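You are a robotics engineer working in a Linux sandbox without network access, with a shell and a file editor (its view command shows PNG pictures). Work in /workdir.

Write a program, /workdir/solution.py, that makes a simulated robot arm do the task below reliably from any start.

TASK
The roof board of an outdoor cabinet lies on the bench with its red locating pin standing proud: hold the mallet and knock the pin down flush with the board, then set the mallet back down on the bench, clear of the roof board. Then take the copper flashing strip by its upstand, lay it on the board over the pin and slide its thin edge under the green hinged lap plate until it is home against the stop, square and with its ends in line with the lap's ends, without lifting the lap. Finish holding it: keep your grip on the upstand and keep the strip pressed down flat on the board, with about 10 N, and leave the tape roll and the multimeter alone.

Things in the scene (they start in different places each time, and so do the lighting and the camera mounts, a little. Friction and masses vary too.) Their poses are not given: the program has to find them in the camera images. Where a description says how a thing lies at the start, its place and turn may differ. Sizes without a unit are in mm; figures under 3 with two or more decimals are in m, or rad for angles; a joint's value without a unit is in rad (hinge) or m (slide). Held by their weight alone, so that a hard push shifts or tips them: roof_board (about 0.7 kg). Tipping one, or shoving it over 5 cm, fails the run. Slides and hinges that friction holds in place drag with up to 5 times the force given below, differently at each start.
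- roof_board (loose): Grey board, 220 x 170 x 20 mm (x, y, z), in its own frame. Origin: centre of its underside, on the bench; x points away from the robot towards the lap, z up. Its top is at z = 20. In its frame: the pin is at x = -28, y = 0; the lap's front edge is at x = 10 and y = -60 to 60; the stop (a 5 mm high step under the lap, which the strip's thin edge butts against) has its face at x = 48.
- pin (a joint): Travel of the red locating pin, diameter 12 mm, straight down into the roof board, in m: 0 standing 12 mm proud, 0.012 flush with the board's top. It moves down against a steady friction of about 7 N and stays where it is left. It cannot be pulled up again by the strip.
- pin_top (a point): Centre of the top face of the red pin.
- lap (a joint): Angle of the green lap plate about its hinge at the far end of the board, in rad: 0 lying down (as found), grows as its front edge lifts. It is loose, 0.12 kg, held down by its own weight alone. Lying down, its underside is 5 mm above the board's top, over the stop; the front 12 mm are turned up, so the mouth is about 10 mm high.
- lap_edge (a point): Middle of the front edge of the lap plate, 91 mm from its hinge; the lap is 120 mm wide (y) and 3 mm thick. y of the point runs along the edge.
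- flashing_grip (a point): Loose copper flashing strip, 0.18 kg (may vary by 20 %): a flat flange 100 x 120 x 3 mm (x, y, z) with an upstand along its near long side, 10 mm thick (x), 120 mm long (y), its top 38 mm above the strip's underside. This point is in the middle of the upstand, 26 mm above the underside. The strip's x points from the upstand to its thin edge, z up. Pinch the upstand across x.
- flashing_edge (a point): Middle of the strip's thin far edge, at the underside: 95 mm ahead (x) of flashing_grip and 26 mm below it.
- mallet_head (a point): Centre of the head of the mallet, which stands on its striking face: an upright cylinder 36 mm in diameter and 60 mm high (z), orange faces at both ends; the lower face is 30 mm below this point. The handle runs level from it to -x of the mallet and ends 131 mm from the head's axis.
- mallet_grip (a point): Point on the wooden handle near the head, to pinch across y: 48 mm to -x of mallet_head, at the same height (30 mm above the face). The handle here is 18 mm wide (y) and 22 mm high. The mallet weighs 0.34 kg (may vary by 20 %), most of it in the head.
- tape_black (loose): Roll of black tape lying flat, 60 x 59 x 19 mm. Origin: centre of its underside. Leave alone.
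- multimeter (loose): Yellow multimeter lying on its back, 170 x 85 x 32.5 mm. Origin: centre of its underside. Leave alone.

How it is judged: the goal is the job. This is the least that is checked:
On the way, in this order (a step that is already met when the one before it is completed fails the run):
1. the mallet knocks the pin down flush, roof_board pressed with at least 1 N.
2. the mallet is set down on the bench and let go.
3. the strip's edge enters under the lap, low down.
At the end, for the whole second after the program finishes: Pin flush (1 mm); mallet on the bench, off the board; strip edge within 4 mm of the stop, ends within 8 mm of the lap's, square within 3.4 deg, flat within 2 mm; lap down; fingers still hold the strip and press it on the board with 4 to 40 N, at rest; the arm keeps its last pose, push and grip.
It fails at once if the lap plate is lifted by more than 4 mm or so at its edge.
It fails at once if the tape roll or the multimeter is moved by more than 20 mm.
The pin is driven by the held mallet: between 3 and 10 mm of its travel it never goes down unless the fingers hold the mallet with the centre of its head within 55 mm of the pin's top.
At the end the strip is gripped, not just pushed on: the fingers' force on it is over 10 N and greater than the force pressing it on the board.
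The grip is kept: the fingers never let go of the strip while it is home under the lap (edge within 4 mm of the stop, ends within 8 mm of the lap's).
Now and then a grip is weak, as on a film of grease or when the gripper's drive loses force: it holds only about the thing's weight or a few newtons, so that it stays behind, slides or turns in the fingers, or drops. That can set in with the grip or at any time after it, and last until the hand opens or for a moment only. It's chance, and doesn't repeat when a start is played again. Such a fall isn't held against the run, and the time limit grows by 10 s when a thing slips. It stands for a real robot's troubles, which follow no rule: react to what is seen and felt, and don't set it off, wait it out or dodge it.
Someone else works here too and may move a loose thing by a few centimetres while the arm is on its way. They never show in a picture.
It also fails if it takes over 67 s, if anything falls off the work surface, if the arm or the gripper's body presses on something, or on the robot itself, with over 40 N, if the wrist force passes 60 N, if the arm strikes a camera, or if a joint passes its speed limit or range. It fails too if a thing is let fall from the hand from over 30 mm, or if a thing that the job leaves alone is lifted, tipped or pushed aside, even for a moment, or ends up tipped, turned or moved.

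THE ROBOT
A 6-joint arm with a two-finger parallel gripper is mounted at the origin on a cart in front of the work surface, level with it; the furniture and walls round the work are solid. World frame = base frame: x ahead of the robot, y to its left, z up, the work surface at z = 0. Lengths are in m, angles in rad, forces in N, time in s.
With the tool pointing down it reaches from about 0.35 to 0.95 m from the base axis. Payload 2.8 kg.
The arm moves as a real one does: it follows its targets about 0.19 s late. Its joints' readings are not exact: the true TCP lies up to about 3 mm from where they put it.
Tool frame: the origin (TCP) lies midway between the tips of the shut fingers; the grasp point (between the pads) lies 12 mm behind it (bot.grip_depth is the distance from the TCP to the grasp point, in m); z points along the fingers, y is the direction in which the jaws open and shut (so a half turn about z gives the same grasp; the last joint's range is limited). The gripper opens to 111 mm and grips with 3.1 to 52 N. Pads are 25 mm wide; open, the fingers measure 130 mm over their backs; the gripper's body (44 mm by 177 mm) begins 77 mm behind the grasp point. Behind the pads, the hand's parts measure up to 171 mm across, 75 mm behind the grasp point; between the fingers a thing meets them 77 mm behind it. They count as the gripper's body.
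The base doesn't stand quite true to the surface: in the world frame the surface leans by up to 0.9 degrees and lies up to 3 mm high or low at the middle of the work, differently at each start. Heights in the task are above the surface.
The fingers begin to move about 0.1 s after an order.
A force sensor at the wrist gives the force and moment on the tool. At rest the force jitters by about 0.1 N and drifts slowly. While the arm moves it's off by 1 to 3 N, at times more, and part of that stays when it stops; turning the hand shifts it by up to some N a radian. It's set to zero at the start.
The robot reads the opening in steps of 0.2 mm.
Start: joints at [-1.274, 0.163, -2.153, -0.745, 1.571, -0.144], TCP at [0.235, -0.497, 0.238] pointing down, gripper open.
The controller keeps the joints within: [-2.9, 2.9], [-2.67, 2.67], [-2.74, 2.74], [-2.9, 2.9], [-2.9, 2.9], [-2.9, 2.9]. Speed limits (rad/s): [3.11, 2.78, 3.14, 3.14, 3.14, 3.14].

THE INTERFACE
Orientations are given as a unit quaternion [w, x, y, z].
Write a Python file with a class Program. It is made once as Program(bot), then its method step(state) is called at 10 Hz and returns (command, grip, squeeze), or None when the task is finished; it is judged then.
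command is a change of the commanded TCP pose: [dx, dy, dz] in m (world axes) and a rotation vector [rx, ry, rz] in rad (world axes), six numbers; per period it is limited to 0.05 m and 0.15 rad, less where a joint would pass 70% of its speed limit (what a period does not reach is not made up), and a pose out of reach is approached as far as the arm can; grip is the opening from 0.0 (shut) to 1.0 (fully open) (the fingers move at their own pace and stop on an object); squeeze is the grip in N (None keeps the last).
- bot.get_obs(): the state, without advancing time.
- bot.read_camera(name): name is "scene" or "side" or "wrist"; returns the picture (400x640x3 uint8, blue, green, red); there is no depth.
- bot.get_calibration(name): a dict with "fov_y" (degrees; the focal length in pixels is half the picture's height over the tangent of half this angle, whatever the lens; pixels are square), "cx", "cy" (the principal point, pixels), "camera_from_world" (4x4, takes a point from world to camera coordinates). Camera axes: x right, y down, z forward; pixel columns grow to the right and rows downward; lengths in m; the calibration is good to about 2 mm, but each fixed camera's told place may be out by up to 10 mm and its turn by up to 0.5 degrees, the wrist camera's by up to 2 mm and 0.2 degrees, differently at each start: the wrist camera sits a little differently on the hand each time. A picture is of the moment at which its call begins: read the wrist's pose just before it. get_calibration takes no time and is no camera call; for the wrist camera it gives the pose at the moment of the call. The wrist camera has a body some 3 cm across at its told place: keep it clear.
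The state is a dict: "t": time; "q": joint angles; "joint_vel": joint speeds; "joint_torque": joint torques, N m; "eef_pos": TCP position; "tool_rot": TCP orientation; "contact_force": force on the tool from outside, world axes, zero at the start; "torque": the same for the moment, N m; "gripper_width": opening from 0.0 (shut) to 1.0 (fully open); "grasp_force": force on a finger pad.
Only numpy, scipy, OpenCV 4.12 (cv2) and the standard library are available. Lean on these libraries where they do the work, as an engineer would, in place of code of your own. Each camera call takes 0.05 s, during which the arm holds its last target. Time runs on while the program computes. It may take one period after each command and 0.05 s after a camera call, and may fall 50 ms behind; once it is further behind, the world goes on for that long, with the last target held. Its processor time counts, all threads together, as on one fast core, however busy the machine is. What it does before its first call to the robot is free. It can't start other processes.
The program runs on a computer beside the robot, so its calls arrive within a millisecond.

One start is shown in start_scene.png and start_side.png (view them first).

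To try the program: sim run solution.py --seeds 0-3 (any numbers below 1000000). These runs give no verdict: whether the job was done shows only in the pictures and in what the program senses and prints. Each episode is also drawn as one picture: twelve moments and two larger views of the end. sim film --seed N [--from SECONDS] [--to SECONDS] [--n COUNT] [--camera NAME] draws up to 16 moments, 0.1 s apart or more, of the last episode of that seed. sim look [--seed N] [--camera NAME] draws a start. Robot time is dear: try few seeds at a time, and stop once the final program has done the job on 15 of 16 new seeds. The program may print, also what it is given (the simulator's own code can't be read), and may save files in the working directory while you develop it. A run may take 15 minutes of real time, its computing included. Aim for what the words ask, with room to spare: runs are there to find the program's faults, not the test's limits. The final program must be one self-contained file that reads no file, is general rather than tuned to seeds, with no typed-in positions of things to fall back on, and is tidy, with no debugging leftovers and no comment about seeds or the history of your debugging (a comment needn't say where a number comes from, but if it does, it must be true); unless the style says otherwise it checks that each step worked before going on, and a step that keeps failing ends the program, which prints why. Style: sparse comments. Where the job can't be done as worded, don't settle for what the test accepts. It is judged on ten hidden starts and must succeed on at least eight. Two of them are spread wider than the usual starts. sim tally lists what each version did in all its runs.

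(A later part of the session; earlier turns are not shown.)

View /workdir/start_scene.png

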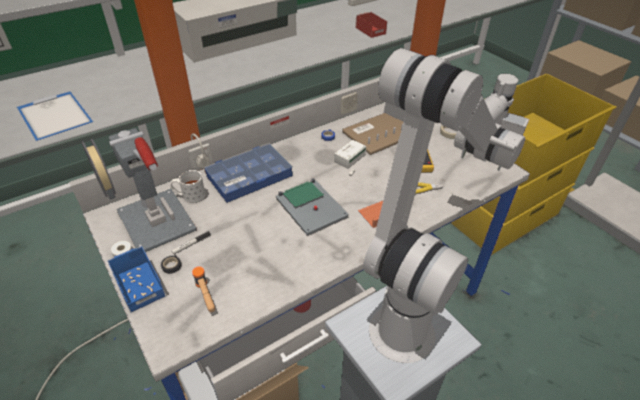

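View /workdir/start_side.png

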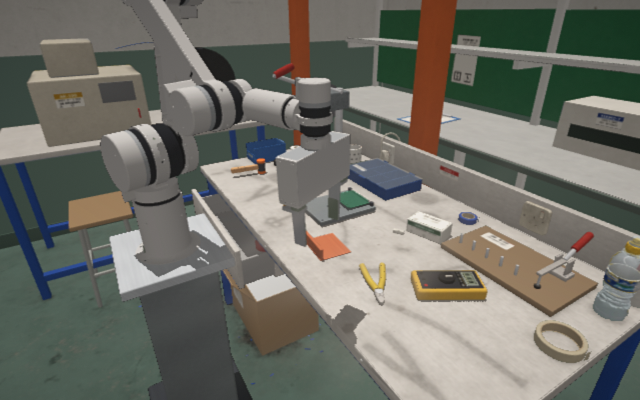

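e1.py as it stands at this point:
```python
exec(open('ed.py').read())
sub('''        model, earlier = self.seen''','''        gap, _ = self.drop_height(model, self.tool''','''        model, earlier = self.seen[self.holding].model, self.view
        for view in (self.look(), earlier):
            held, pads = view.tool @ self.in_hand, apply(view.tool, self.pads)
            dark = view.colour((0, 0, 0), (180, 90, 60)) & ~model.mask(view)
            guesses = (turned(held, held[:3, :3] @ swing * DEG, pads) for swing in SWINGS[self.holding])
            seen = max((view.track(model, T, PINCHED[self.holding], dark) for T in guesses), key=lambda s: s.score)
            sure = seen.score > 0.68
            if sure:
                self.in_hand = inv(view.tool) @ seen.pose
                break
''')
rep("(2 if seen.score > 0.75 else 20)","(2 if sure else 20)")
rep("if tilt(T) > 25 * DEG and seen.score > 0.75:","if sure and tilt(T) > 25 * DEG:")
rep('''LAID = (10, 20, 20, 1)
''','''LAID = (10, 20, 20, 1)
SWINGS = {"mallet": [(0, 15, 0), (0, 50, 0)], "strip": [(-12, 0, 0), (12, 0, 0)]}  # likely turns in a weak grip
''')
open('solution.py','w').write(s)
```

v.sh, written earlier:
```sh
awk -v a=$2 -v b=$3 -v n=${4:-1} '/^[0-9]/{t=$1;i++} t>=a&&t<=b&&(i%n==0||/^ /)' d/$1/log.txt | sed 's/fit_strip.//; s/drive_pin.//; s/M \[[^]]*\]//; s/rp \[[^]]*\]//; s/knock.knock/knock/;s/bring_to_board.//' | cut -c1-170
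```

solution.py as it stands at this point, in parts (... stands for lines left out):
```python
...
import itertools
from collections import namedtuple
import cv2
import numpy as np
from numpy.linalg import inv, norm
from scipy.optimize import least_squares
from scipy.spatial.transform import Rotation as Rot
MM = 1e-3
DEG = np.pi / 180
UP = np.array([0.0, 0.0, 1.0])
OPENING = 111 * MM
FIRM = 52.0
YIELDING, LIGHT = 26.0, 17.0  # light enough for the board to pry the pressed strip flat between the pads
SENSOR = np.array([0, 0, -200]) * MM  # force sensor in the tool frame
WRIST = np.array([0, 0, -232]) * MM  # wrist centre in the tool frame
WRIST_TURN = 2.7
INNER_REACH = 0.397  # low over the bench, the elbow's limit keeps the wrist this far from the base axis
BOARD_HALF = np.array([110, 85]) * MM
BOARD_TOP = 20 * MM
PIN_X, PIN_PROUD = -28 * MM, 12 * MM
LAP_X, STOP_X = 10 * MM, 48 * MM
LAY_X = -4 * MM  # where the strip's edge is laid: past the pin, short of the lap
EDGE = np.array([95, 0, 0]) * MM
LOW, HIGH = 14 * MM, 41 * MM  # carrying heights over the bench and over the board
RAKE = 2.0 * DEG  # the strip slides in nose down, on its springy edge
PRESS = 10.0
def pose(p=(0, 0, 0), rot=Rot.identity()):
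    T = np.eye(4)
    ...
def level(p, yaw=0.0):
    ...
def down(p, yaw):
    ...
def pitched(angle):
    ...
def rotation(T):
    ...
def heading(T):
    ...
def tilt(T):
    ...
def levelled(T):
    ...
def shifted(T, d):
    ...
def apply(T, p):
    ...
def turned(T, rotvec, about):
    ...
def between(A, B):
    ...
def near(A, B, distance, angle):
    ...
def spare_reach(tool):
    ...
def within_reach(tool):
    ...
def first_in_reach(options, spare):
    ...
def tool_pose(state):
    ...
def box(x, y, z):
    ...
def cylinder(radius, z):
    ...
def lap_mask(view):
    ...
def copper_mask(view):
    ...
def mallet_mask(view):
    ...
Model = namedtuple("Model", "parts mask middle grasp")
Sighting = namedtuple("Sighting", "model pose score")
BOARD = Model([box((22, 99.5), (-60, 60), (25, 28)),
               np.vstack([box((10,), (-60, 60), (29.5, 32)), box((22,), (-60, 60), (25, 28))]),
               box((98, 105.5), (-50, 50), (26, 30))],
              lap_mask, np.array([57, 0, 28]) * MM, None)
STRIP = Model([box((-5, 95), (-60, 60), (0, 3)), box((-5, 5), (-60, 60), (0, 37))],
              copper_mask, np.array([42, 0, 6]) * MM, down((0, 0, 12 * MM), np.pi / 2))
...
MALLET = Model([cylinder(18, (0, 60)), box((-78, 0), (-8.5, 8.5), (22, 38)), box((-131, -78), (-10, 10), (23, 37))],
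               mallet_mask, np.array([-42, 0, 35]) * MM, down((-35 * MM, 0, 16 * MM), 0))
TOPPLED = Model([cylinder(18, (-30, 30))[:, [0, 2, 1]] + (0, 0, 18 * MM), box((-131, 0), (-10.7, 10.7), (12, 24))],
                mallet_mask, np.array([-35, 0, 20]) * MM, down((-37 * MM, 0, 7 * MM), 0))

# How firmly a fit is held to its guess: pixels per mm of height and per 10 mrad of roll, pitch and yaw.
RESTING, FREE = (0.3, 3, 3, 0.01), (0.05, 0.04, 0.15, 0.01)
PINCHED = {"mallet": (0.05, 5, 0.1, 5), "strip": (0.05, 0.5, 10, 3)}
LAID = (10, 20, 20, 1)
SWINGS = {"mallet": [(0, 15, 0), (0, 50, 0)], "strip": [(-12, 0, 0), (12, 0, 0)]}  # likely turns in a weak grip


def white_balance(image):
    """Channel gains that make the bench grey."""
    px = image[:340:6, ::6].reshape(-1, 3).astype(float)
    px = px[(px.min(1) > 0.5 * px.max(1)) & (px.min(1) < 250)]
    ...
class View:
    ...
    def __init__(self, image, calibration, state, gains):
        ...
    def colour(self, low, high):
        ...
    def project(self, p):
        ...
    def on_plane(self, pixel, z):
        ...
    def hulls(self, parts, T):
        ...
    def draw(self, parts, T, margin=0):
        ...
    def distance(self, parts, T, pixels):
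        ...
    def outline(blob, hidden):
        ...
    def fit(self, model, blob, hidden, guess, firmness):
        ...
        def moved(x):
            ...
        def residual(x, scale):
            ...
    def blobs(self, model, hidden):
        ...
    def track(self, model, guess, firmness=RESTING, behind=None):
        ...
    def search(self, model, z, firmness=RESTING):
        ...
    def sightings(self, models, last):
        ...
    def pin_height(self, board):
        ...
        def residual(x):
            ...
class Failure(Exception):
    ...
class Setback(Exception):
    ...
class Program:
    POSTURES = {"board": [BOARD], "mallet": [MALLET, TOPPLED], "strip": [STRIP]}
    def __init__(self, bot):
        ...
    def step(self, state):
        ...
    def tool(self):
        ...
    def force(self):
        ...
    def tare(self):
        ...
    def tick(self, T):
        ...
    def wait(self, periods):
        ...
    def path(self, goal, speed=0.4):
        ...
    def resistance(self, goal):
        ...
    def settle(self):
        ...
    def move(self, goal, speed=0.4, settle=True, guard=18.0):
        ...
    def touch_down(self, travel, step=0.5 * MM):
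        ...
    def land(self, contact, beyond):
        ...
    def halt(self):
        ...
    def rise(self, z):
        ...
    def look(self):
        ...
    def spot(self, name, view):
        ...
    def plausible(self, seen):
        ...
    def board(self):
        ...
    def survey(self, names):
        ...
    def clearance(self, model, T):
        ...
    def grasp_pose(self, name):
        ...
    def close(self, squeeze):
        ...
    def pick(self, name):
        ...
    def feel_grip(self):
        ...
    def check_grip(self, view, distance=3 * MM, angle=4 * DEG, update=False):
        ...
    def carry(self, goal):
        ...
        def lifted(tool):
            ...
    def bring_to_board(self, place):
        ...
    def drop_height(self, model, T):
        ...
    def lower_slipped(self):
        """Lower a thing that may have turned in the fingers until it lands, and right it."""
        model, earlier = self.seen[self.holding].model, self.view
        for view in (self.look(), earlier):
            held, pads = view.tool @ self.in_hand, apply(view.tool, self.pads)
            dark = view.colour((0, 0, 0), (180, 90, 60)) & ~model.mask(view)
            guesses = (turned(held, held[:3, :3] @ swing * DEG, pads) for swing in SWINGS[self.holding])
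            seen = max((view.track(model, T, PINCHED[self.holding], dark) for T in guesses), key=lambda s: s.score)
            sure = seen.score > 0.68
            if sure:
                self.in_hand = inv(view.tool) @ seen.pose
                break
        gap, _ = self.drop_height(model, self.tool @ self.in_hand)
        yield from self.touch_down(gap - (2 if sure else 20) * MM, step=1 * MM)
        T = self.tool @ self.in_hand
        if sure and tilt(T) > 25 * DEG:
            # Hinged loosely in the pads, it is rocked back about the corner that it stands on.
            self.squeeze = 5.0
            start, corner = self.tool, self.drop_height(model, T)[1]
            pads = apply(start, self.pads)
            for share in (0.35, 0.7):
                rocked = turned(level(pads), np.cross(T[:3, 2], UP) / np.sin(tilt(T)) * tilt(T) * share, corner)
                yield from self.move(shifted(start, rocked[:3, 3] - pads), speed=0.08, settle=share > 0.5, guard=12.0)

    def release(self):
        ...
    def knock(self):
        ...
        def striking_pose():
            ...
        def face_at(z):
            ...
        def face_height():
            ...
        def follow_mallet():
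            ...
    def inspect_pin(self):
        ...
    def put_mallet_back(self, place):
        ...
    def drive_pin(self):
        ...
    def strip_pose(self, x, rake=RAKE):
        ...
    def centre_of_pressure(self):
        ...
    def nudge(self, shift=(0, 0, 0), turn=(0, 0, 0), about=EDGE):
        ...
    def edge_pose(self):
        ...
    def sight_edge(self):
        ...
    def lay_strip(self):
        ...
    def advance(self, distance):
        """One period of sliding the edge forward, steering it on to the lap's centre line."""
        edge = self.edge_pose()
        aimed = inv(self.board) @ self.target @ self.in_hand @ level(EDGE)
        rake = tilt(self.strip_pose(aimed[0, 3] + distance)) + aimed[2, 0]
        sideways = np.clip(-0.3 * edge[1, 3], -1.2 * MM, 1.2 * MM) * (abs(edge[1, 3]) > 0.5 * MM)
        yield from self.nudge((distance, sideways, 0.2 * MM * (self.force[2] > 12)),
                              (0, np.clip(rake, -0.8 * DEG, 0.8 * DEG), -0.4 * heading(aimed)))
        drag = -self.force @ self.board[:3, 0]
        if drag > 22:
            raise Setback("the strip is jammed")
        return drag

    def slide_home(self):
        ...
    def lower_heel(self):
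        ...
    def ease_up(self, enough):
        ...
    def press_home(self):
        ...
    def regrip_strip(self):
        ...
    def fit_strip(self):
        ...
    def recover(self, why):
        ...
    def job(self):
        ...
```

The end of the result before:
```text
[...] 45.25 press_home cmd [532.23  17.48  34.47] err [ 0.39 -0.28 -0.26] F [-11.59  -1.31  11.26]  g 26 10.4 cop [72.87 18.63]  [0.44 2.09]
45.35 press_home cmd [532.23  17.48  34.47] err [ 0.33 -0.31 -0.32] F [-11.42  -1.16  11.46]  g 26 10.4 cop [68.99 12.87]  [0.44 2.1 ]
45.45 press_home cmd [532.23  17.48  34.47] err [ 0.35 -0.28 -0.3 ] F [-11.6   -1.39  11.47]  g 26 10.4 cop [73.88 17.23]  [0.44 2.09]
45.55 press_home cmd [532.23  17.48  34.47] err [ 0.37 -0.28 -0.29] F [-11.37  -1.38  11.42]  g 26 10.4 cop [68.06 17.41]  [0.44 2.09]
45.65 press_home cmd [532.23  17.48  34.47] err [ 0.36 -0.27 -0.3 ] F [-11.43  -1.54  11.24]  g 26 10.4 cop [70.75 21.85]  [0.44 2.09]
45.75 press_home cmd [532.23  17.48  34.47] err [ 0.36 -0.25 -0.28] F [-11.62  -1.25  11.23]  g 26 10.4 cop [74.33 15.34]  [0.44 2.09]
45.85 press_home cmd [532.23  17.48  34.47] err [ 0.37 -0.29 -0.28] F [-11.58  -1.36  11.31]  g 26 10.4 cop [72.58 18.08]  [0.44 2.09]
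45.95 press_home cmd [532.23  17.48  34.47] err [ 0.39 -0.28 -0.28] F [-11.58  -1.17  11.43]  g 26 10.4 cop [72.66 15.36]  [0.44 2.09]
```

```bash
cd /workdir; cat > e1.py <<'E'
exec(open('ed.py').read())
rep('''        sideways = np.clip(-0.3 * edge[1, 3], -1.2 * MM, 1.2 * MM) * (abs(edge[1, 3]) > 0.5 * MM)
''','''        overshoot = np.clip(-0.8 * edge[1, 3], -2.5 * MM, 2.5 * MM)  # against the joints' stiction
        sideways = np.clip(overshoot - aimed[1, 3], -1.2 * MM, 1.2 * MM)
''')
rep('[(0, 15, 0), (0, 50, 0)]','[(0, 0, 0), (0, 25, 0), (0, 52, 0)]')
rep('''            seen = max((view.track(model, T, PINCHED[self.holding], dark) for T in guesses), key=lambda s: s.score)
''','''            seen = max((view.track(model, T, PINCHED[self.holding], dark) for T in guesses),
                       key=lambda s: s.score - 4 * norm(apply(s.pose @ model.grasp, self.pads) - pads))
''')
open('solution.py','w').write(s)
E
python3 e1.py
cat solution.py dev.py > run.py; sim run run.py --seeds 100-103
```

```text
seed 100: ran (37.97 s, 0.17 s of it while the program computed)
  peaks (forces smoothed over 0.04 s; joint_speed as a share of its limit): {'wrist_N': 19.42, 'joint_speed': 0.35}
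  printed:
    d/r7463
    knocked t 14.5 flush-vision -0.3 force 18.7 proud 0.21
    pin seen 0.03 at 16.0
    Done: pin flush, mallet on the bench, strip home and pressed
    end t 35.5
    edge [47.65 -0.43 16.94] [0.1  1.87 0.13] F [ 1.46 -0.3   9.7 ] -> [ 1.57 -0.45  9.77] cop [ 42.98 -13.99] grasp 29
seed 101: ran (41.25 s)
  peaks (forces smoothed over 0.04 s; joint_speed as a share of its limit): {'wrist_N': 19.6, 'joint_speed': 0.66}
  printed:
    d/r7891
    knocked t 14.7 flush-vision -1.1 force 19.4 proud 0.10
    pin seen 0.00 at 16.1
    Done: pin flush, mallet on the bench, strip home and pressed
    end t 38.8
    edge [47.34 -0.22 13.4 ] [ 0.11  2.09 -0.38] F [-13.41   1.3   13.25] -> [-13.54   1.15  13.31] cop [60.98 -1.79] grasp 26
seed 102: ran (39.5 s)
  peaks (forces smoothed over 0.04 s; joint_speed as a share of its limit): {'wrist_N': 25.99, 'joint_speed': 0.56}; upsets: ['mallet was moved 26 mm at 3.8 s']
  printed:
    d/r7410
    knocked t 15.3 flush-vision -1.1 force 21.9 proud 0.07
    pin seen 0.00 at 16.8
    Done: pin flush, mallet on the bench, strip home and pressed
    end t 37.0
    edge [47.14 -0.32 16.23] [-0.36  2.08 -0.25] F [-4.74  1.95  9.96] -> [-4.79  1.99  9.98] cop [74.01 -3.72] grasp 42
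seed 103: ran (39.61 s, 0.16 s of it while the program computed)
  peaks (forces smoothed over 0.04 s; joint_speed as a share of its limit): {'wrist_N': 20.57, 'joint_speed': 0.37}; upsets: ['mallet was moved 18 mm at 3.7 s']
  printed:
    d/r6882
    knocked t 15.0 flush-vision -1.4 force 18.5 proud 0.12
    pin seen 0.00 at 17.0
    Done: pin flush, mallet on the bench, strip home and pressed
    end t 37.1
    edge [47.55 -0.51 15.44] [ 0.12  2.14 -0.07] F [-8.18 -1.57  9.96] -> [-8.37 -1.57 10.09] cop [55.37 -3.69] grasp 27
seed 100 drawn, picture: /workdir/pics/film_38_100.png
seed 101 drawn, picture: /workdir/pics/film_38_101.png
seed 102 drawn, picture: /workdir/pics/film_38_102.png
seed 103 drawn, picture: /workdir/pics/film_38_103.png
4 run
```

View /workdir/pics/film_38_101.png

```bash
cd /workdir; sh v.sh r7891 27 40 2 | cut -c1-160; sh v.sh r7891 9.5 15 1 | cut -c1-130
```

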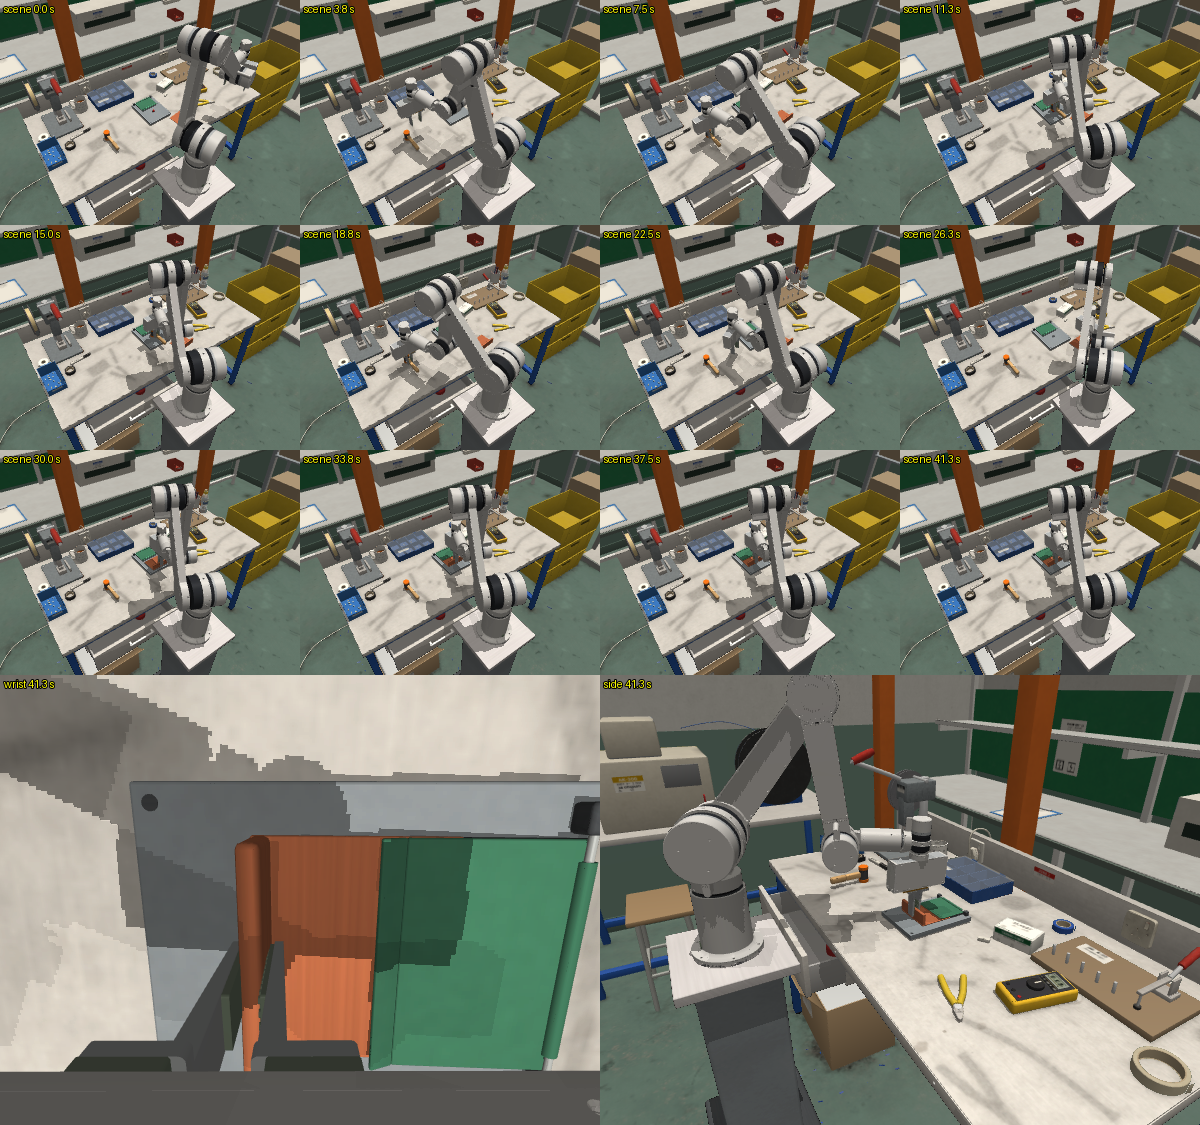

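```text
27.20 lay_strip/carry cmd [ 351.95 -252.31   48.98] err [ -0.65   0.53 -24.64] F [0.56 0.27 1.53]  g 52 9.7
   HELD 0.98 [ 0.   -0.01 -0.05] [-0.03 -0.    0.  ] world [ 351.77 -250.11   16.18] [-0.62  0.23  9.24]
27.45 lay_strip/carry cmd [ 354.55 -249.13   53.35] err [-1.96 -3.98 -7.92] F [ 2.35 -0.08  3.17]  g 52 9.7
   HELD 0.98 [0.08 0.04 0.08] [ 0.1  -0.   -0.03] world [ 355.19 -250.39   40.25] [-0.98 -0.1   9.07]
27.65 lay_strip/carry cmd [ 373.8  -225.51   53.36] err [-19.79 -25.9    0.27] F [ 0.2  -1.66  2.14]  g 52 9.7
27.90 lay_strip/carry cmd [ 404.96 -187.31   53.36] err [-41.43 -43.43  -2.32] F [-0.13 -1.43  3.89]  g 52 9.7
   HELD 0.98 [ 0.03 -0.01 -0.04] [-0.02 -0.   -0.  ] world [ 375.73 -215.86   37.4 ] [-0.2   0.9   7.17]
28.15 lay_strip/carry cmd [ 436.12 -149.1    53.37] err [-41.47 -44.06  -2.04] F [-0.14 -1.11  1.49]  g 52 9.7
   HELD 0.97 [ 0.08  0.03 -0.02] [-0.03 -0.    0.01] world [ 421.29 -160.38   37.49] [0.09 1.84 4.11]
28.35 lay_strip/carry cmd [ 455.38 -125.49   53.37] err [-34.88 -36.06  -2.38] F [ 0.08 -0.84  2.92]  g 52 9.7
28.60 lay_strip/carry cmd [ 457.98 -122.31   53.37] err [-13.11  -8.78  -2.23] F [ 1.98 -0.22  1.51]  g 52 9.7
   HELD 0.97 [ 0.06  0.03 -0.02] [-0.01 -0.    0.01] world [ 451.46 -124.23   38.11] [0.1  2.4  2.19]
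28.85 lay_strip/carry/settle cmd [ 457.98 -122.31   53.37] err [-2.37 -0.55 -0.52] F [-0.22 -0.47  1.98]  g 52 9.7
   HELD 0.97 [0.03 0.01 0.  ] [ 0.   -0.    0.01] world [ 457.38 -121.76   39.83] [0.09 2.12 1.78]
   SPOT board True 0.96 [ 559.72 -117.94    0.19] [-0.09 -0.1   2.2 ] 
29.10 lay_strip/land/move cmd [ 459.58 -122.69   42.96] err [-2.17 -0.28 10.7 ] F [-0.21  0.18  0.13]  g 26 9.9 cop [ 31.44 -13.1 ]  [0.09 2.05]
29.30 lay_strip/land/move cmd [ 460.11 -122.82   39.48] err [-0.15 -0.77 11.86] F [-0.56  0.17  1.33]  g 26 9.9 cop [ 72.25 -21.37]  [-0.04  1.78]
29.50 lay_strip/land/move cmd [ 460.11 -122.82   39.48] err [-1.41  0.15  0.06] F [-0.04 -0.86 -0.75]  g 26 9.9 cop [ 5.5 60. ]  [0.22 2.28]
29.70 lay_strip/land/touch_down cmd [ 460.11 -122.82   38.98] err [-0.32 -0.24  0.57] F [0. 0. 0.]  g 26 9.9 cop [-0.  0.]  [0.13 2.09]
29.90 lay_strip/land/touch_down cmd [ 460.11 -122.82   37.98] err [ 0.13 -0.41  2.  ] F [0.03 0.3  0.22]  g 26 9.9 cop [ -5.   -26.29]  [0.08 1.98]
30.10 lay_strip/land/touch_down cmd [ 460.11 -122.82   36.98] err [ 0.48 -0.59  2.89] F [ 0.17 -0.02  0.32]  g 26 9.9 cop [-5.    5.73]  [0.04 1.89]
30.30 lay_strip/land/touch_down cmd [ 460.11 -122.82   35.98] err [-0.09 -0.33  1.94] F [ 0.08  0.08 -0.34]  g 26 9.9 cop [-5.   -1.11]  [0.09 2.01]
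30.50 lay_strip/land/touch_down cmd [ 460.11 -122.82   34.98] err [ 0.41 -0.55  2.12] F [-0.22  0.34  0.05]  g 26 9.9 cop [ 27.67 -28.79]  [0.07 1.96]
30.70 lay_strip/land/touch_down cmd [ 460.11 -122.82   33.98] err [ 0.4  -0.54  2.1 ] F [-0.13  0.49  0.27]  g 26 9.9 cop [ 22.26 -49.9 ]  [0.07 1.96]
   HELD 0.98 [ 0.01 -0.58  0.  ] [-0.99  0.   -0.03] world [ 461.22 -122.82   21.62] [-0.93  1.96  2.17]
30.90 lay_strip cmd [ 460.11 -122.82   33.48] err [ 0.33 -0.52  1.61] F [-0.19 -0.2   2.04]  g 26 9.9 cop [52.14 30.65]  [0.07 1.96]
   EDGE [-3.39 -1.08 17.51] [0.06 1.94 0.06] 0.97
31.15 slide_home/advance/nudge cmd [ 462.56 -121.48   33.51] err [-2.15 -1.86  0.8 ] F [-0.52 -0.06  3.95]  g 26 9.9 cop [77.24 -4.99]  [0.06 1.94]
31.40 slide_home/advance/nudge cmd [ 467.56 -121.25   33.51] err [-5.42 -1.89  1.37] F [-0.51  0.14  0.23]  g 26 9.9 cop [66.95 -4.5 ]  [-0.01  1.8 ]
31.60 slide_home/advance/nudge cmd [ 472.58 -121.6    33.51] err [-5.75 -0.53  1.61] F [ 0.13 -0.26 -0.04]  g 26 9.9 cop [-5.   46.43]  [-0.04  1.76]
31.80 slide_home/advance/nudge cmd [ 477.57 -121.3    33.51] err [-6.08 -0.7   1.08] F [-0.69 -0.35  3.8 ]  g 26 9.9 cop [75.73 22.6 ]  [0.04 1.84]
32.00 slide_home/advance/nudge cmd [ 482.56 -120.91   33.51] err [-6.4  -1.08  0.81] F [-0.84 -0.3   3.71]  g 26 9.9 cop [93.96 14.59]  [0.06 1.91]
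32.20 slide_home/advance/nudge cmd [ 487.56 -120.93   33.51] err [-6.58 -0.58  0.76] F [-1.73 -0.05  3.65]  g 26 9.9 cop [95.   -2.95]  [0.07 1.95]
32.40 slide_home/advance/nudge cmd [ 492.55 -120.65   33.51] err [-6.74 -0.77  0.63] F [-1.63 -0.29  4.12]  g 26 9.9 cop [95.   18.82]  [0.07 1.98]
32.60 slide_home/advance/nudge cmd [ 497.55 -120.4    33.51] err [-6.78 -0.86  0.61] F [-1.   -0.4   4.14]  g 26 9.9 cop [93.24 24.16]  [0.06 1.99]
   EDGE [31.79 -0.14 17.3 ] [ 0.09  1.97 -0.11] 0.95
32.80 slide_home/advance/nudge cmd [ 501.35 -120.43   33.51] err [-5.51 -0.42  0.61] F [-1.44  0.44  4.04]  g 26 9.9 cop [ 95.   -21.63]  [0.09 1.97]
33.05 slide_home/advance/nudge cmd [ 503.95 -120.36   33.51] err [-3.46 -0.42  0.6 ] F [-0.75  0.34  4.36]  g 26 9.9 cop [ 79.02 -14.91]  [0.08 1.98]
33.25 slide_home/advance/nudge cmd [ 506.55 -120.24   33.51] err [-3.45 -0.57  0.61] F [-1.54  0.32  4.46]  g 26 9.9 cop [ 95.   -15.85]  [0.08 1.98]
33.45 slide_home/advance/nudge cmd [ 509.15 -120.19   33.51] err [-3.49 -0.51  0.59] F [-0.98  0.08  4.12]  g 26 9.9 cop [92.63  0.22]  [0.08 1.99]
33.65 slide_home/advance/nudge cmd [ 509.85 -120.15   33.51] err [-1.59 -0.49  0.61] F [-1.05  0.31  4.2 ]  g 26 9.9 cop [ 95.   -13.84]  [0.07 1.99]
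33.85 slide_home/advance/nudge cmd [ 510.55 -120.1    33.51] err [-0.95 -0.51  0.58] F [-1.25 -0.03  4.7 ]  g 26 9.9 cop [95.    5.98]  [0.07 1.99]
34.05 slide_home/advance/nudge cmd [ 511.25 -120.11   33.51] err [-0.88 -0.45  0.59] F [-1.26  0.1   4.63]  g 26 9.9 cop [95.   -1.77]  [0.07 1.99]
34.25 slide_home/advance/nudge cmd [ 511.95 -120.09   33.51] err [-0.87 -0.42  0.6 ] F [-1.   -0.08  4.46]  g 26 9.9 cop [94.85  8.94]  [0.07 1.99]
34.45 slide_home/advance/nudge cmd [ 512.65 -120.05   33.51] err [-0.83 -0.46  0.6 ] F [-1.16  0.14  4.47]  g 26 9.9 cop [95.   -2.69]  [0.07 1.99]
34.65 slide_home/advance/nudge cmd [ 513.35 -120.02   33.51] err [-0.94 -0.45  0.54] F [-1.9   0.08  4.94]  g 26 9.9 cop [89.26  8.12]  [0.07 2.  ]
34.85 press_home/lower_heel cmd [ 512.1  -120.26   33.51] err [ 0.62 -0.14  0.32] F [-3.73  0.05  4.78]  g 26 9.9 cop [82.59  9.7 ]  [0.09 2.05]
35.05 press_home/lower_heel/nudge cmd [ 512.1  -120.26   33.29] err [ 0.55 -0.11  0.49] F [-2.7  -0.1   3.85]  g 17 9.9 cop [84.53 16.45]  [0.09 2.06]
35.25 press_home/lower_heel/nudge cmd [ 512.1  -120.26   32.85] err [ 0.58 -0.1   0.95] F [-2.71  0.12  3.74]  g 17 9.9 cop [85.14  7.5 ]  [0.09 2.05]
35.45 press_home/lower_heel/nudge cmd [ 512.1  -120.26   32.41] err [ 0.63 -0.04  1.34] F [-2.25 -0.4   3.59]  g 17 9.9 cop [89.46 -2.89]  [0.11 2.05]
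35.65 press_home/lower_heel/nudge cmd [ 512.1  -120.26   31.97] err [0.44 0.02 0.89] F [-6.88  1.22  5.44]  g 17 10.2 cop [ 88.76 -10.43]  [0.12 2.07]
35.85 press_home/lower_heel/nudge cmd [ 512.1  -120.26   31.63] err [0.31 0.05 0.72] F [-8.32  1.39  6.4 ]  g 17 10.2 cop [ 93.81 -10.78]  [0.13 2.09]
36.05 press_home/lower_heel/nudge cmd [ 512.1  -120.26   31.39] err [0.26 0.1  0.52] F [-8.62  1.2   6.26]  g 17 10.2 cop [95.   -5.61]  [0.13 2.09]
36.25 press_home/lower_heel/nudge cmd [ 512.1  -120.26   31.15] err [0.28 0.08 0.52] F [-7.92  1.22  6.29]  g 17 10.4 cop [95.   -9.14]  [0.13 2.09]
36.45 press_home/lower_heel/nudge cmd [ 512.1  -120.26   30.91] err [0.27 0.09 0.53] F [-8.15  0.87  6.54]  g 17 10.4 cop [95.   -4.06]  [0.13 2.09]
36.65 press_home/lower_heel/nudge cmd [ 512.1  -120.26   30.67] err [0.2  0.1  0.49] F [-8.53  0.89  6.74]  g 17 10.4 cop [87.45 -8.26]  [0.13 2.09]
36.85 press_home/lower_heel/nudge cmd [ 512.1  -120.26   30.43] err [0.12 0.14 0.43] F [-9.2   0.38  7.01]  g 18 10.4 cop [91.47 -0.02]  [0.13 2.11]
37.05 press_home/lower_heel/nudge cmd [ 512.1  -120.26   30.19] err [0.06 0.13 0.4 ] F [-9.59  0.32  6.97]  g 18 10.4 cop [89.26 -9.46]  [0.13 2.12]
37.25 press_home/lower_heel/nudge cmd [ 512.1  -120.26   29.95] err [0.13 0.08 0.48] F [-8.35  0.16  7.14]  g 18 10.6 cop [79.31 -0.91]  [0.13 2.1 ]
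37.45 press_home/lower_heel cmd [ 512.1  -120.26   30.45] err [ 0.12  0.1  -0.16] F [-11.92   1.32  11.7 ]  g 17 10.6 cop [51.18 -7.8 ]  [0.13 2.09]
37.65 press_home/lower_heel cmd [ 512.1  -120.26   30.45] err [ 0.13  0.11 -0.17] F [-11.86   1.32  11.41]  g 17 10.6 cop [49.03 -8.33]  [0.12 2.09]
37.85 press_home cmd [ 512.1  -120.26   30.45] err [ 0.11  0.11 -0.18] F [-13.45   1.4   13.16]  g 26 10.4 cop [60.72 -6.42]  [0.12 2.09]
38.05 press_home cmd [ 512.1  -120.26   30.45] err [ 0.12  0.12 -0.17] F [-13.57   1.31  13.26]  g 26 10.4 cop [61.99 -4.69]  [0.12 2.09]
38.25 press_home cmd [ 512.1  -120.26   30.45] err [ 0.14  0.1  -0.13] F [-13.39   1.54  13.34]  g 26 10.4 cop [57.83 -7.05]  [0.12 2.09]
38.45 press_home cmd [ 512.1  -120.26   30.45] err [ 0.16  0.11 -0.14] F [-13.59   1.37  13.37]  g 26 10.4 cop [61.72 -5.06]  [0.12 2.09]
38.65 press_home cmd [ 512.1  -120.26   30.45] err [ 0.13  0.08 -0.15] F [-13.41   1.23  13.25]  g 26 10.4 cop [57.94 -2.69]  [0.12 2.09]
   EDGE [47.43 -0.17 13.37] [ 0.11  2.09 -0.3 ] 0.96
38.90  cmd [ 512.1  -120.26   30.45] err [ 0.13  0.09 -0.18] F [-13.36   1.38  13.35]  g 26 10.4 cop [58.02 -5.58]  [0.11 2.09]
39.10  cmd [ 512.1  -120.26   30.45] err [ 0.15  0.13 -0.16] F [-13.66   1.38  13.49]  g 26 10.4 cop [62.23 -4.41]  [0.11 2.09]
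39.30  cmd [ 512.1  -120.26   30.45] err [ 0.1   0.13 -0.18] F [-13.5    1.48  13.35]  g 26 10.4 cop [60.64 -7.34]  [0.11 2.09]
39.50  cmd [ 512.1  -120.26   30.45] err [ 0.15  0.08 -0.14] F [-13.27   1.23  13.37]  g 26 10.4 cop [56.71 -3.43]  [0.11 2.09]
39.70  cmd [ 512.1  -120.26   30.45] err [ 0.14  0.1  -0.15] F [-13.35   1.35  13.16]  g 26 10.4 cop [58.26 -4.42]  [0.11 2.09]
39.90  cmd [ 512.1  -120.26   30.45] err [ 0.15  0.07 -0.14] F [-13.54   1.15  13.31]  g 26 10.4 cop [60.94 -1.81]  [0.11 2.09]
   EDGE [47.34 -0.22 13.4 ] [ 0.11  2.09 -0.38] 0.96
9.50 knock/land/move cmd [ 502.5  -119.69   52.87] err [ 0.06 -1.36  7.11] F [0.15 0.11 0.92]  g 52 17.9 proud 12.00
9.60 knock/land/move cmd [ 502.48 -119.2    50.74] err [-0.53 -1.58  7.68] F [ 0.3  -0.16  1.43]  g 52 17.9 proud 12.00
9.70 knock/land/move cmd [ 502.48 -119.2    50.74] err [-0.89 -1.38  4.58] F [0.9  0.35 1.5 ]  g 52 17.9 proud 12.00
9.80 knock/land/move cmd [ 502.48 -119.2    50.74] err [-0.59 -1.46  1.54] F [ 0.46 -0.5   2.49]  g 52 17.9 proud 12.00
9.90 knock/land/move cmd [ 502.48 -119.2    50.74] err [-0.6  -1.42 -0.34] F [ 0.13 -0.29  1.09]  g 52 17.9 proud 12.00
10.00 knock/land/touch_down cmd [ 502.48 -119.2    50.24] err [-0.02 -1.61  0.51] F [0. 0. 0.]  g 52 17.9 proud 12.00
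10.10 knock/land/touch_down cmd [ 502.48 -119.2    49.74] err [ 0.31 -1.73  1.36] F [-0.02 -0.27  0.13]  g 52 17.9 proud 12.00
10.20 knock/land/touch_down cmd [ 502.48 -119.2    49.24] err [ 0.6  -1.87  2.2 ] F [-0.15 -0.29 -0.09]  g 52 17.9 proud 12.00
10.30 knock/land/touch_down cmd [ 502.48 -119.2    48.74] err [ 0.97 -2.03  3.01] F [0.05 0.01 0.25]  g 52 17.9 proud 12.00
10.40 knock/land/touch_down cmd [ 502.48 -119.2    48.24] err [ 0.91 -1.99  2.96] F [0.06 0.01 0.11]  g 52 17.9 proud 12.00
10.50 knock/land/touch_down cmd [ 502.48 -119.2    47.74] err [ 0.65 -1.89  2.48] F [-0.09 -0.01 -0.07]  g 52 17.9 proud 12.00
10.60 knock/land/touch_down cmd [ 502.48 -119.2    47.24] err [ 0.52 -1.85  2.26] F [ 0.14  0.23 -0.44]  g 52 17.9 proud 12.00
10.70 knock/land/touch_down cmd [ 502.48 -119.2    46.74] err [ 0.48 -1.75  2.24] F [-0.14 -0.13 -0.74]  g 52 17.9 proud 12.00
10.80 knock/land/touch_down cmd [ 502.48 -119.2    46.24] err [ 0.62 -1.12  2.27] F [ 0.12 -0.26 -0.51]  g 52 17.9 proud 12.00
10.90 knock/land/touch_down cmd [ 502.48 -119.2    45.74] err [ 0.67 -0.74  2.25] F [ 0.13  0.12 -0.83]  g 52 17.9 proud 12.00
11.00 knock/land/touch_down cmd [ 502.48 -119.2    45.24] err [ 0.61 -0.59  2.2 ] F [ 0.03  0.04 -0.3 ]  g 52 17.9 proud 12.00
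11.10 knock cmd [ 502.48 -119.2    48.21] err [ 0.7  -0.6  -1.16] F [-1.12 -0.1   3.43]  g 52 17.9 proud 12.00
11.20 knock cmd [ 502.48 -119.2    54.15] err [ 0.88 -0.7  -7.2 ] F [-2.55  0.92  7.8 ]  g 52 17.9 proud 12.00
11.30 knock cmd [ 502.48 -119.2    57.11] err [  0.86  -0.67 -10.18] F [-2.32  0.42  6.4 ]  g 52 17.9 proud 12.00
11.40 knock cmd [ 502.48 -119.2    42.11] err [-0.37 -0.17  5.57] F [-0.15  0.11  0.39]  g 52 17.9 proud 12.00
11.50 knock cmd [ 502.48 -119.2    42.11] err [-0.06 -0.31 10.43] F [-1.38  0.95  1.28]  g 52 17.9 proud 12.00
11.60 knock cmd [ 502.48 -119.2    42.11] err [ 0.35 -0.49 10.28] F [-0.59  0.03  0.03]  g 52 17.9 proud 12.00
11.70 knock cmd [ 502.48 -119.2    42.11] err [-0.14 -0.27  5.14] F [-0.47 -0.76 -0.43]  g 52 17.9 proud 12.00
11.80 knock cmd [ 502.48 -119.2    42.11] err [-0.41 -0.19  1.75] F [ 1.99 -1.47 12.55]  g 52 17.9 proud 12.00
11.90 knock cmd [ 502.48 -119.2    42.11] err [-0.39 -0.17  1.16] F [ 1.17 -1.22 11.29]  g 52 17.9 proud 12.00
   HELD 0.96 [0.19 0.02 0.65] [ 0.01 -0.3   0.05] world [ 537.46 -119.02   26.76] [-0.02 -0.92  1.8 ]
12.00 knock cmd [ 502.48 -119.2    44.93] err [-0.35 -0.21 -1.61] F [ 1.38 -0.96 10.22]  g 52 17.9 proud 8.26
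12.15 knock cmd [ 502.48 -119.2    50.56] err [-0.38 -0.19 -7.25] F [ 1.25 -0.94 10.08]  g 52 17.9 proud 8.26
12.25 knock cmd [ 502.48 -119.2    53.38] err [ -0.33  -0.2  -10.01] F [ 1.61 -1.16  8.25]  g 52 17.9 proud 8.26
12.35 knock cmd [ 502.48 -119.2    38.17] err [-1.46  0.27  5.75] F [ 0.6   0.36 -0.89]  g 52 17.9 proud 8.26
12.45 knock cmd [ 502.48 -119.2    38.17] err [-0.55 -0.07 10.41] F [0.09 0.5  0.67]  g 52 17.9 proud 8.26
12.55 knock cmd [ 502.48 -119.2    38.17] err [-0.11 -0.25 10.09] F [ 0.03  0.57 -0.43]  g 52 17.9 proud 8.26
12.65 knock cmd [ 502.48 -119.2    38.17] err [-0.65 -0.09  4.91] F [-3.94  1.08 12.77]  g 52 17.9 proud 8.26
12.75 knock cmd [ 502.48 -119.2    38.17] err [-0.89  0.05  1.55] F [ 2.45 -0.61 12.02]  g 52 17.9 proud 8.26
12.85 knock cmd [ 502.48 -119.2    38.17] err [-1.02  0.11  0.86] F [ 2.01 -0.65 11.21]  g 52 17.9 proud 8.26
   HELD 0.96 [ 0.25 -0.02  0.75] [ 0.01 -0.29  0.05] world [ 536.84 -118.77   22.57] [ 0.02 -0.83  1.8 ]
12.95 knock cmd [ 502.48 -119.2    40.9 ] err [-1.02  0.07 -1.83] F [ 1.54 -0.57 10.07]  g 52 17.9 proud 3.98
13.10 knock cmd [ 502.48 -119.2    46.36] err [-0.95  0.06 -7.24] F [ 1.33 -0.44  9.56]  g 52 17.9 proud 3.98
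13.20 knock cmd [ 502.48 -119.2    49.09] err [ -1.01   0.09 -10.01] F [ 1.9  -0.51  8.93]  g 52 17.9 proud 3.98
13.30 knock cmd [ 502.48 -119.2    35.41] err [-1.97  0.46  4.26] F [-0.94  0.86 -0.91]  g 52 17.9 proud 3.98
13.40 knock cmd [ 502.48 -119.2    35.41] err [-1.06  0.14  8.73] F [ 0.07 -0.91  1.82]  g 52 17.9 proud 3.98
13.50 knock cmd [ 502.48 -119.2    35.41] err [-0.8   0.    8.62] F [-0.8  -0.8   0.41]  g 52 17.9 proud 3.98
13.60 knock cmd [ 502.48 -119.2    35.41] err [-0.63 -0.07  4.6 ] F [ 0.11 -0.21  0.17]  g 52 17.9 proud 3.98
13.70 knock cmd [ 502.48 -119.2    35.41] err [-0.19 -0.26  1.71] F [-3.97  1.41 11.69]  g 52 17.9 proud 3.98
13.80 knock cmd [ 502.48 -119.2    35.41] err [-0.13 -0.23  1.01] F [-4.    1.41 10.96]  g 52 17.9 proud 3.98
   HELD 0.97 [0.1  0.03 0.58] [ 0.01 -0.1   0.04] world [ 537.62 -119.05   19.79] [ 0.   -0.67  1.79]
13.90 knock cmd [ 502.48 -119.2    34.96] err [-0.09 -0.26  1.48] F [-3.12  0.98  8.81]  g 52 17.9 proud 1.36
14.05 knock cmd [ 502.48 -119.2    34.51] err [-0.11 -0.26  1.98] F [-2.67  1.05  6.6 ]  g 52 17.9 proud 1.36
14.15 knock cmd [ 502.48 -119.2    34.06] err [ 0.01 -0.33  2.34] F [-3.7   0.97  9.7 ]  g 52 17.9 proud 1.36
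14.25 knock cmd [ 502.48 -119.2    33.61] err [ 0.1  -0.35  2.39] F [-3.39  1.07 11.51]  g 52 17.9 proud 1.36
   HELD 0.96 [0.11 0.06 0.5 ] [ 0.02 -0.16  0.05] world [ 537.98 -119.22   18.86] [-0.02 -0.8   1.81]
14.35 knock cmd [ 502.48 -119.2    33.16] err [ 0.24 -0.45  2.39] F [-3.87  1.25 11.38]  g 52 17.9 proud 1.36
14.50 knock cmd [ 502.48 -119.2    32.71] err [ 0.46 -0.52  2.37] F [-4.81  1.21 13.97]  g 52 17.9 proud 1.36
14.60 knock cmd [ 502.48 -119.2    32.26] err [ 0.75 -0.61  2.76] F [-5.46  1.77 16.21]  g 52 17.9 proud 1.36
14.70 inspect_pin/inspect_pin/carry cmd [ 502.48 -119.2    35.91] err [ 1.01 -0.76 -0.94] F [-6.52  1.87 19.37]  g 52 17.9
14.80 inspect_pin/inspect_pin/carry cmd [ 502.48 -119.2    44.71] err [ 1.28 -0.83 -9.78] F [-7.47  2.27 22.27]  g 52 17.9
14.90 inspect_pin/inspect_pin/carry cmd [ 502.48 -119.2    53.52] err [  1.29  -0.84 -18.54] F [-3.42  1.99 13.85]  g 52 17.9
   HELD 0.96 [-0.06  0.02 -0.1 ] [0.02 0.   0.04] world [ 537.36 -118.95   18.64] [ 0.1  -0.41  1.8 ]
15.00 inspect_pin/inspect_pin/carry cmd [ 502.48 -119.2    57.17] err [ -0.15  -0.16 -21.1 ] F [ 0.1   1.13 -2.61]  g 52 17.9
```

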